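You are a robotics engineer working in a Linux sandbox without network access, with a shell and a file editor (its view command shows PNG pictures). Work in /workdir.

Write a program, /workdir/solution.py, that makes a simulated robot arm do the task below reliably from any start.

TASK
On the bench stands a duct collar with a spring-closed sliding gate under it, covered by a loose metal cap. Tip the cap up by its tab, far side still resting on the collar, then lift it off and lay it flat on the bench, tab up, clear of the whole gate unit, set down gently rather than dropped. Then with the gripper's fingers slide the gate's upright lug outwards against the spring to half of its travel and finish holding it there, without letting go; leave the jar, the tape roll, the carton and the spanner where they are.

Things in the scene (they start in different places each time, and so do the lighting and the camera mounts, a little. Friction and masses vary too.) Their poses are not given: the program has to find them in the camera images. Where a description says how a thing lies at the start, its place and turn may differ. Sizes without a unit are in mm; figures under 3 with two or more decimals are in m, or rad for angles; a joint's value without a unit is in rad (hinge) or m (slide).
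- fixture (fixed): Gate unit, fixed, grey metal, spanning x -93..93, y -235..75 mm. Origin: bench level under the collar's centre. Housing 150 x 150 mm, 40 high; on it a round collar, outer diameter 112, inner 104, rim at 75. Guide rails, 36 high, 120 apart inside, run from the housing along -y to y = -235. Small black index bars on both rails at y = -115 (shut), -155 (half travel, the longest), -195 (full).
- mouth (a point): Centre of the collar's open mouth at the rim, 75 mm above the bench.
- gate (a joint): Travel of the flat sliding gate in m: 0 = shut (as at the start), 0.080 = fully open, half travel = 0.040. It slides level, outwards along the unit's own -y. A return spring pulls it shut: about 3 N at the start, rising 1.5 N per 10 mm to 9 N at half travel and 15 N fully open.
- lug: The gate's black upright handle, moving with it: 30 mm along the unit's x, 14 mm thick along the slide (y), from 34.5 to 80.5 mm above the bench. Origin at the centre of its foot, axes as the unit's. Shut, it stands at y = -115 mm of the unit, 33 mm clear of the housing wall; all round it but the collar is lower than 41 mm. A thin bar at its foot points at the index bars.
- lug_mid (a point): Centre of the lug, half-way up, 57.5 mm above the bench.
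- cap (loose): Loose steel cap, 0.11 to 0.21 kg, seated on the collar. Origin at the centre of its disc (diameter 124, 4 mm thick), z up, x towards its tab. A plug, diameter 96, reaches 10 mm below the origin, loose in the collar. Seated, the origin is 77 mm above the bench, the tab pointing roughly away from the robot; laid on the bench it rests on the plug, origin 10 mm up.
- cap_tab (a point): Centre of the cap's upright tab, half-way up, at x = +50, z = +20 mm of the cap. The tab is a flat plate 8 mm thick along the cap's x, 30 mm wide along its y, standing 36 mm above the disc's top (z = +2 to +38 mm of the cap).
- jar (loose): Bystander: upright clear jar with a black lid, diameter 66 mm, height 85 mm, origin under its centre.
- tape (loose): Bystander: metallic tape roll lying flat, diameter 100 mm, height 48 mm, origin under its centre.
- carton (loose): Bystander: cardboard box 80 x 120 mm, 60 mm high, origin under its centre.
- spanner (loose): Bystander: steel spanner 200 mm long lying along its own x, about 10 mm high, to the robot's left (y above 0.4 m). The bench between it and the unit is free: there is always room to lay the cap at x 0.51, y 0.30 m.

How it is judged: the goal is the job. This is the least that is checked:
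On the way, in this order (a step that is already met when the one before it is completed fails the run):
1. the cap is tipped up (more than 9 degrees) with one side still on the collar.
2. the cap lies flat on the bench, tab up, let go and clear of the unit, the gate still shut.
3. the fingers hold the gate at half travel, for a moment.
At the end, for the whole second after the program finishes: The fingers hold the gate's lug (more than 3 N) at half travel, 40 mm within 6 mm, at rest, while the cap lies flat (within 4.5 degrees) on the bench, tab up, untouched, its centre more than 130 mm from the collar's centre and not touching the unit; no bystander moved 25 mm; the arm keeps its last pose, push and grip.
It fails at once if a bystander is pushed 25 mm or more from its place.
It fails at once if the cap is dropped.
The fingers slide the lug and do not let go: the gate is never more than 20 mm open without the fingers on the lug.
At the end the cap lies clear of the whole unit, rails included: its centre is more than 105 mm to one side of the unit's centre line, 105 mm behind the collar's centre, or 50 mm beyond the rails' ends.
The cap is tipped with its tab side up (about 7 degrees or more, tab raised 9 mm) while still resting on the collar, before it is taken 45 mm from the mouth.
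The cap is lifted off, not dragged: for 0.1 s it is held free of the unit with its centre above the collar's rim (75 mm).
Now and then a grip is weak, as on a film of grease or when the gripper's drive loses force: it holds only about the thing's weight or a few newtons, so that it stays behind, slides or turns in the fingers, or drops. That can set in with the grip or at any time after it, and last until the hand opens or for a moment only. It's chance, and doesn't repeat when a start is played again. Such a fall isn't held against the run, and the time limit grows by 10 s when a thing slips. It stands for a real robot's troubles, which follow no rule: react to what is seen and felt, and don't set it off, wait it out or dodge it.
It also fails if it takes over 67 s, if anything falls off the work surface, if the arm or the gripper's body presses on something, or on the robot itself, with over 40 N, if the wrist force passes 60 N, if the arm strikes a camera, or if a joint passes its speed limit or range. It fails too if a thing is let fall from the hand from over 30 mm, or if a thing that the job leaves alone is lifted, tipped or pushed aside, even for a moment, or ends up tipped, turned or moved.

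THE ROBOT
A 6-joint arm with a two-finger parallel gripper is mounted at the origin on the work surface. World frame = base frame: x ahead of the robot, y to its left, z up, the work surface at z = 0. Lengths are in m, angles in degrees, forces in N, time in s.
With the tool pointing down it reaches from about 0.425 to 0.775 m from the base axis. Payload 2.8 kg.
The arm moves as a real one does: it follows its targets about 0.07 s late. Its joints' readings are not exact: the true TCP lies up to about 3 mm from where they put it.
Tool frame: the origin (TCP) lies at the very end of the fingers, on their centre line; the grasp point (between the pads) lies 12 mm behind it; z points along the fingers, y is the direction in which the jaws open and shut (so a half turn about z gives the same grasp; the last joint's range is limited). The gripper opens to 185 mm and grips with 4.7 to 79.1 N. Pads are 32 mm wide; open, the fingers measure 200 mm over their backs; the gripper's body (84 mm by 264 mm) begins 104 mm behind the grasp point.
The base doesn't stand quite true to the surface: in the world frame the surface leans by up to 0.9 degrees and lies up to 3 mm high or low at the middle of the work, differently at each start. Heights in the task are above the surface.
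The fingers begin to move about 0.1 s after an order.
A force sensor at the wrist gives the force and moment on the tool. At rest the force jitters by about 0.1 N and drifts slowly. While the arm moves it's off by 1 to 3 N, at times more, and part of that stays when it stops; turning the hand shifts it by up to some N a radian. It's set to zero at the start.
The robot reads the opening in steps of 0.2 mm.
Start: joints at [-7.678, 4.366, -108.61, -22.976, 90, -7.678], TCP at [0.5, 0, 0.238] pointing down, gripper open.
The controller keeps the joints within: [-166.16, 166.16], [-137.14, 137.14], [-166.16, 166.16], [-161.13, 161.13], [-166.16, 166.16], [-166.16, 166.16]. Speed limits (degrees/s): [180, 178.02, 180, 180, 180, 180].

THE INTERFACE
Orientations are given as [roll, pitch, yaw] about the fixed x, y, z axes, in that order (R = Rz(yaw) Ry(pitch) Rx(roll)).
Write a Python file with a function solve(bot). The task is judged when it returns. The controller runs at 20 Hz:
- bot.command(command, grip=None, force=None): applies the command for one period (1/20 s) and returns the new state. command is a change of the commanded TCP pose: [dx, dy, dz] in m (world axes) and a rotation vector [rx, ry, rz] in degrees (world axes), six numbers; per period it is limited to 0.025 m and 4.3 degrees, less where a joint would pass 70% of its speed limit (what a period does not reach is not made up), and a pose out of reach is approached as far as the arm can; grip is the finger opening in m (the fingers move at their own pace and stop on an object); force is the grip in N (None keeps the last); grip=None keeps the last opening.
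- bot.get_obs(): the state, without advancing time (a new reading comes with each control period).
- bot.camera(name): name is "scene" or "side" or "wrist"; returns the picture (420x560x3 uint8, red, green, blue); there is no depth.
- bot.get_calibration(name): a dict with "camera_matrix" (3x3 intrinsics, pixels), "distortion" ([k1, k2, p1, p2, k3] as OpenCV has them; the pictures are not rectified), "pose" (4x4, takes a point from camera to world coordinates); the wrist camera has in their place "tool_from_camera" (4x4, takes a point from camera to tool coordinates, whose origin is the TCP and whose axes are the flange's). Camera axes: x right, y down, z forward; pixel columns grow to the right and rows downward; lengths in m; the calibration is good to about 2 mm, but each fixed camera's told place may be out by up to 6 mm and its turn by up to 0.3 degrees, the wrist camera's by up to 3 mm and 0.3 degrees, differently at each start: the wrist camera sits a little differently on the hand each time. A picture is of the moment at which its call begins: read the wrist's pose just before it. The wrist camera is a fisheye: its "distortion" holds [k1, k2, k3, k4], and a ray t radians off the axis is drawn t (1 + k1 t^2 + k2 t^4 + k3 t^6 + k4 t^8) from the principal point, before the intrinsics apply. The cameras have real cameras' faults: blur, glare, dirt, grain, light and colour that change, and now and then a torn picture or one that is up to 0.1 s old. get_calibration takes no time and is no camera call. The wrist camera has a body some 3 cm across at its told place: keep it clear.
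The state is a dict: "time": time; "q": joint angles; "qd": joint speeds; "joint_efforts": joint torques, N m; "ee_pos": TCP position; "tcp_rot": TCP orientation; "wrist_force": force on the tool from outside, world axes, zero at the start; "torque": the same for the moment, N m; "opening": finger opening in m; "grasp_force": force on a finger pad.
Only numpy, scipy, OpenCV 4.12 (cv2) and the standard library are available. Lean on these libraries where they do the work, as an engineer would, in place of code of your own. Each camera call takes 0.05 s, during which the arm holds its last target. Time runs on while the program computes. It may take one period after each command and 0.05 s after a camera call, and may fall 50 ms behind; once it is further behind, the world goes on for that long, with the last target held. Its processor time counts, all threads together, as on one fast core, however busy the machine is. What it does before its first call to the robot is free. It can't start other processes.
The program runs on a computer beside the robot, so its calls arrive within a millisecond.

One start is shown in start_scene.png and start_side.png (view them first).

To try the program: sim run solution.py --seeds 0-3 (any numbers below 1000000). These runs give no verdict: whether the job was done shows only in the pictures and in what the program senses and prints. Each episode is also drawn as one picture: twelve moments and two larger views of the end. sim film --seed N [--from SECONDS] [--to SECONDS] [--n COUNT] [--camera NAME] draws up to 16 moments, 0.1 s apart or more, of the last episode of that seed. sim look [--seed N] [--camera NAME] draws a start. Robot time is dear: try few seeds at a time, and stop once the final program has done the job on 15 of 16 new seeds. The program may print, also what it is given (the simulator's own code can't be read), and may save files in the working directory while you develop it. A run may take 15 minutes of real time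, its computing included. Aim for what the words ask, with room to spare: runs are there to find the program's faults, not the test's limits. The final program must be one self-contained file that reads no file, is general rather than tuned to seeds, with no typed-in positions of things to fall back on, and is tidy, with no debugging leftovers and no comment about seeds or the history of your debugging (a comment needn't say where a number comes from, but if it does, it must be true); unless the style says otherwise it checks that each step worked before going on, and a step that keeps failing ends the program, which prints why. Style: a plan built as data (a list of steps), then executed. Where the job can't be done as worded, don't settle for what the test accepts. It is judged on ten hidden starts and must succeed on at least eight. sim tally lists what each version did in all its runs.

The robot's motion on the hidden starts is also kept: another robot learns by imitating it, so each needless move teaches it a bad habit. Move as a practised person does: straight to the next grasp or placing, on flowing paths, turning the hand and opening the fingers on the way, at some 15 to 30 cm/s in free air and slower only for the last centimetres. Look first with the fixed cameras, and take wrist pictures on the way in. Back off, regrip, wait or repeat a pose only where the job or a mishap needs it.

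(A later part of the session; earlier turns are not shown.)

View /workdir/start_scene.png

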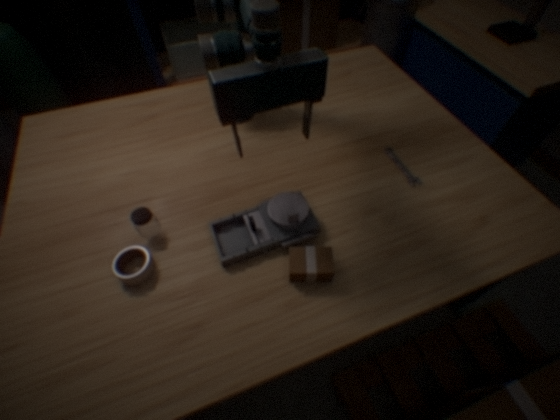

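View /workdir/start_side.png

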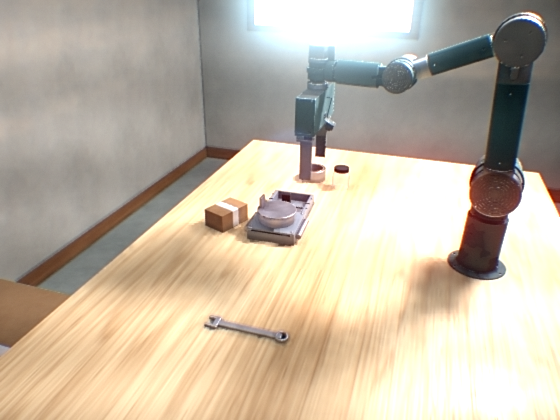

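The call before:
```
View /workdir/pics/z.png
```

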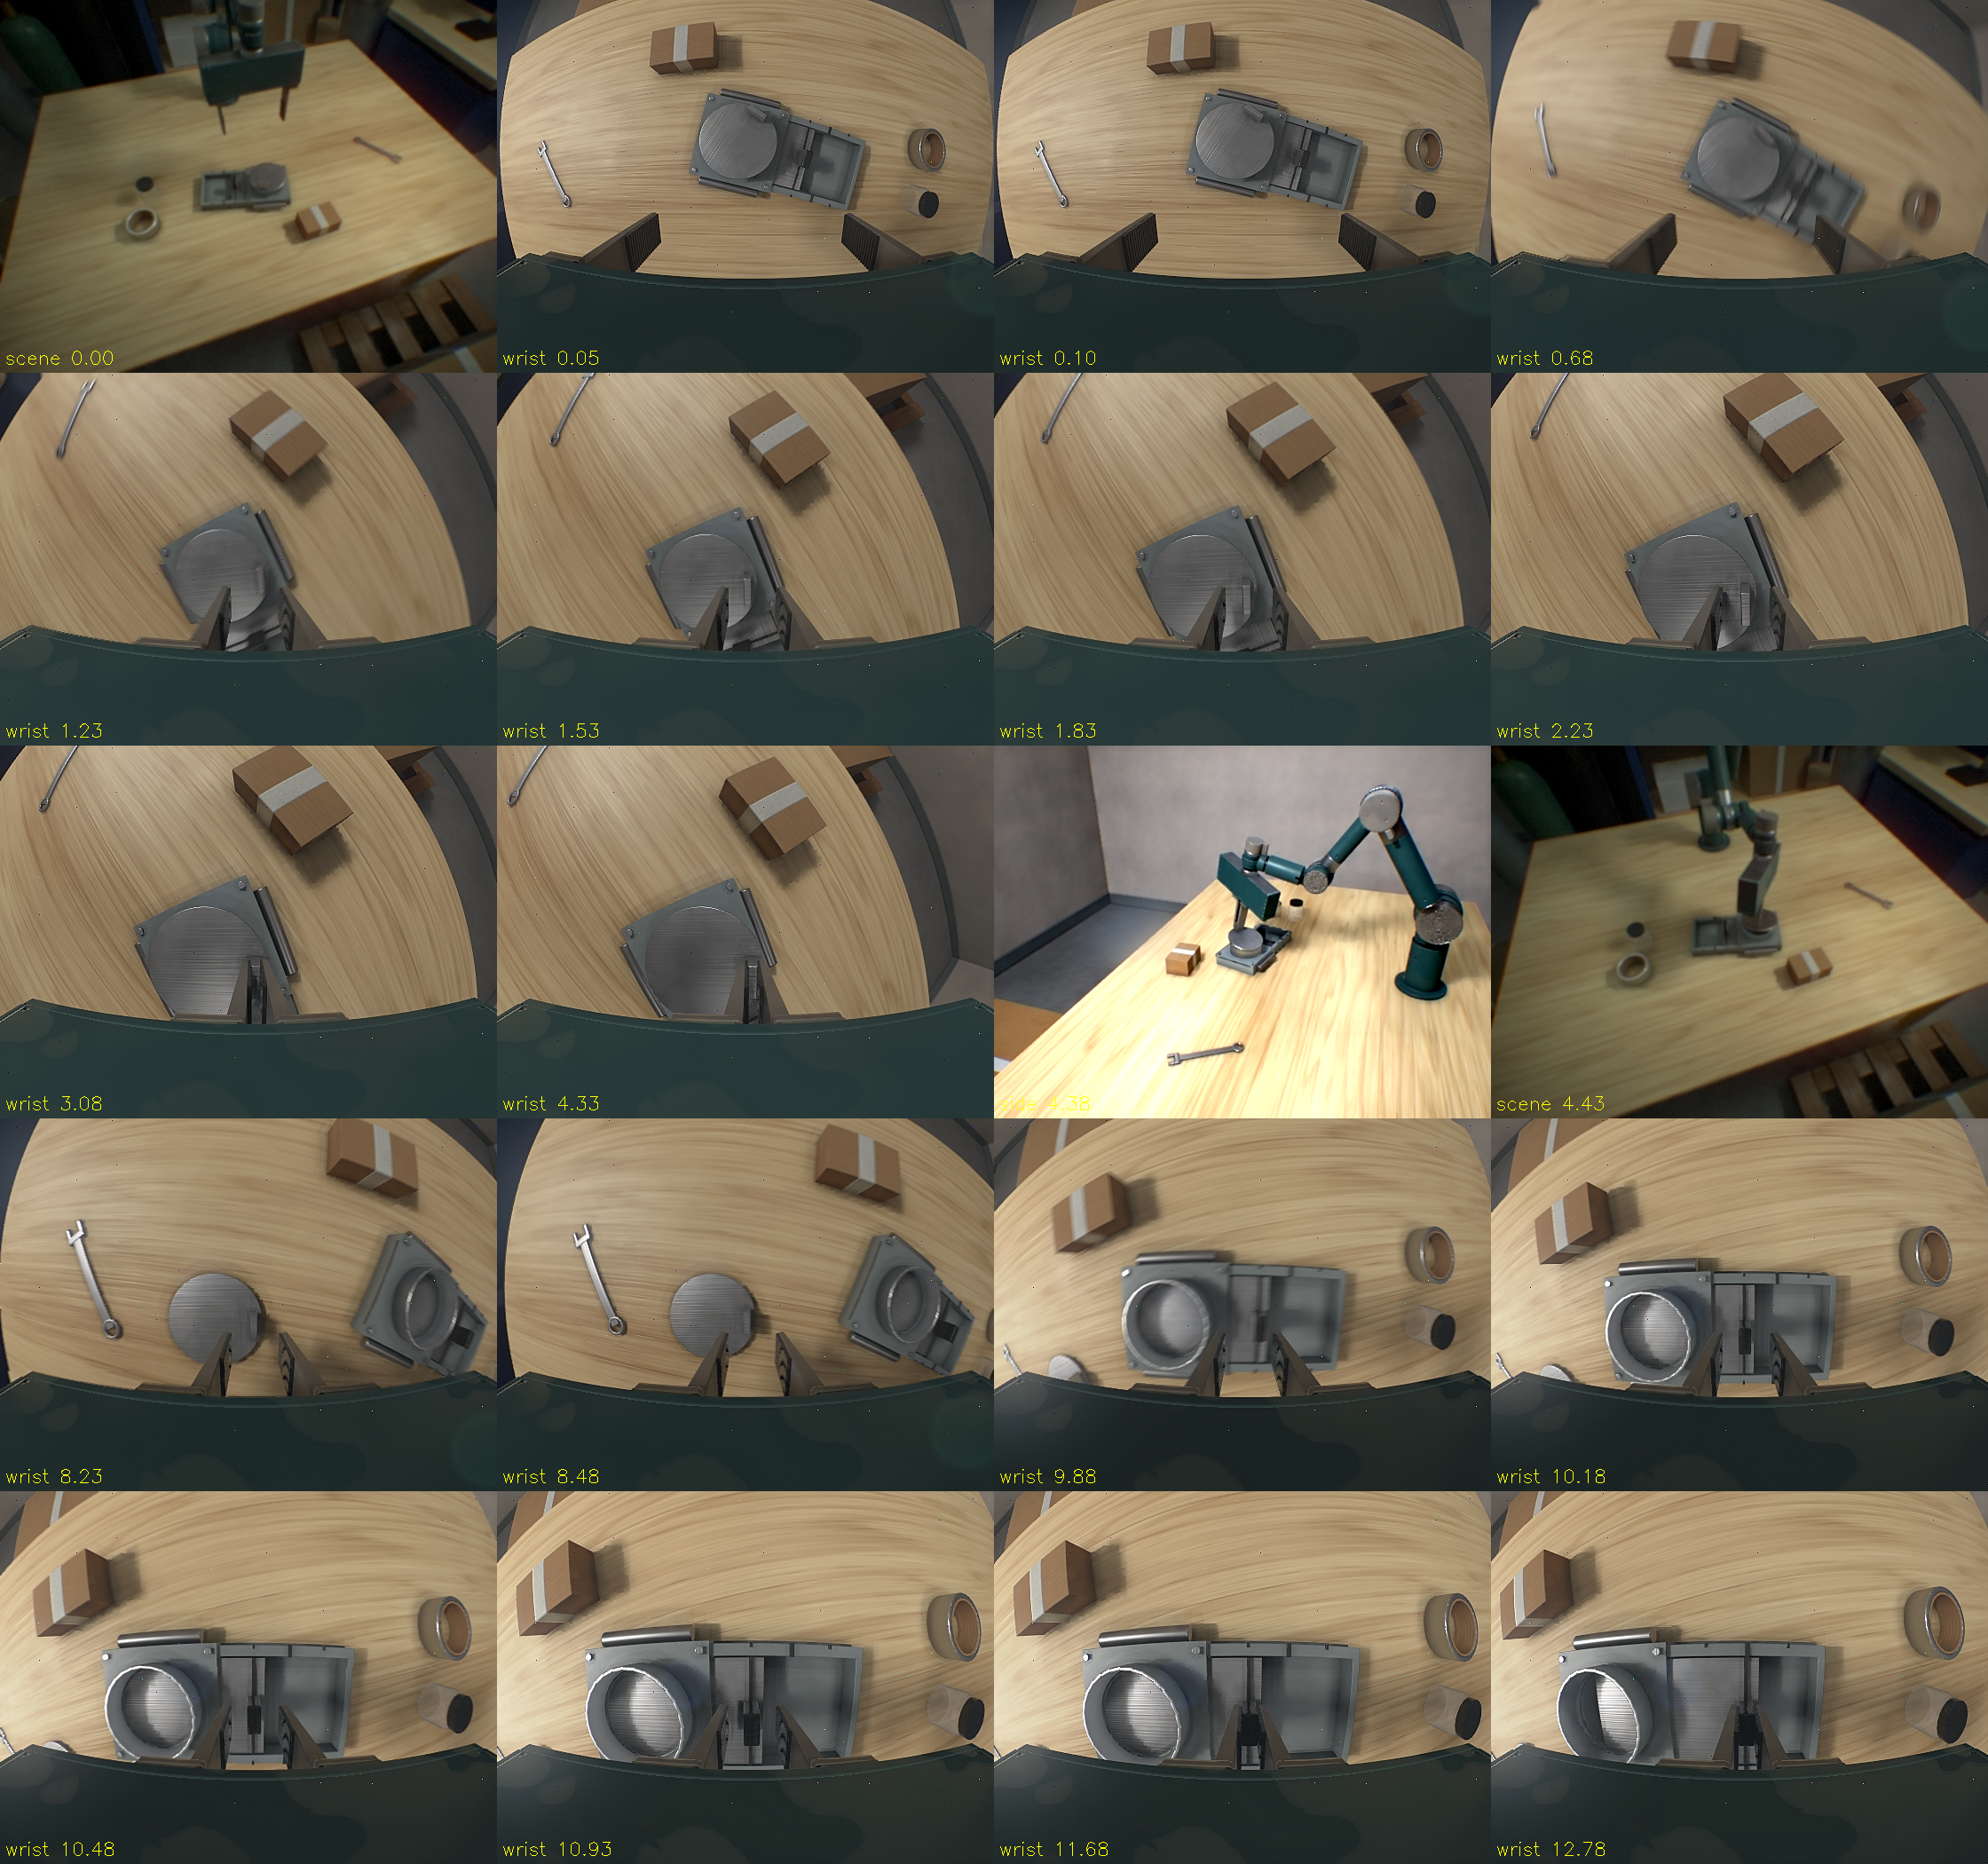

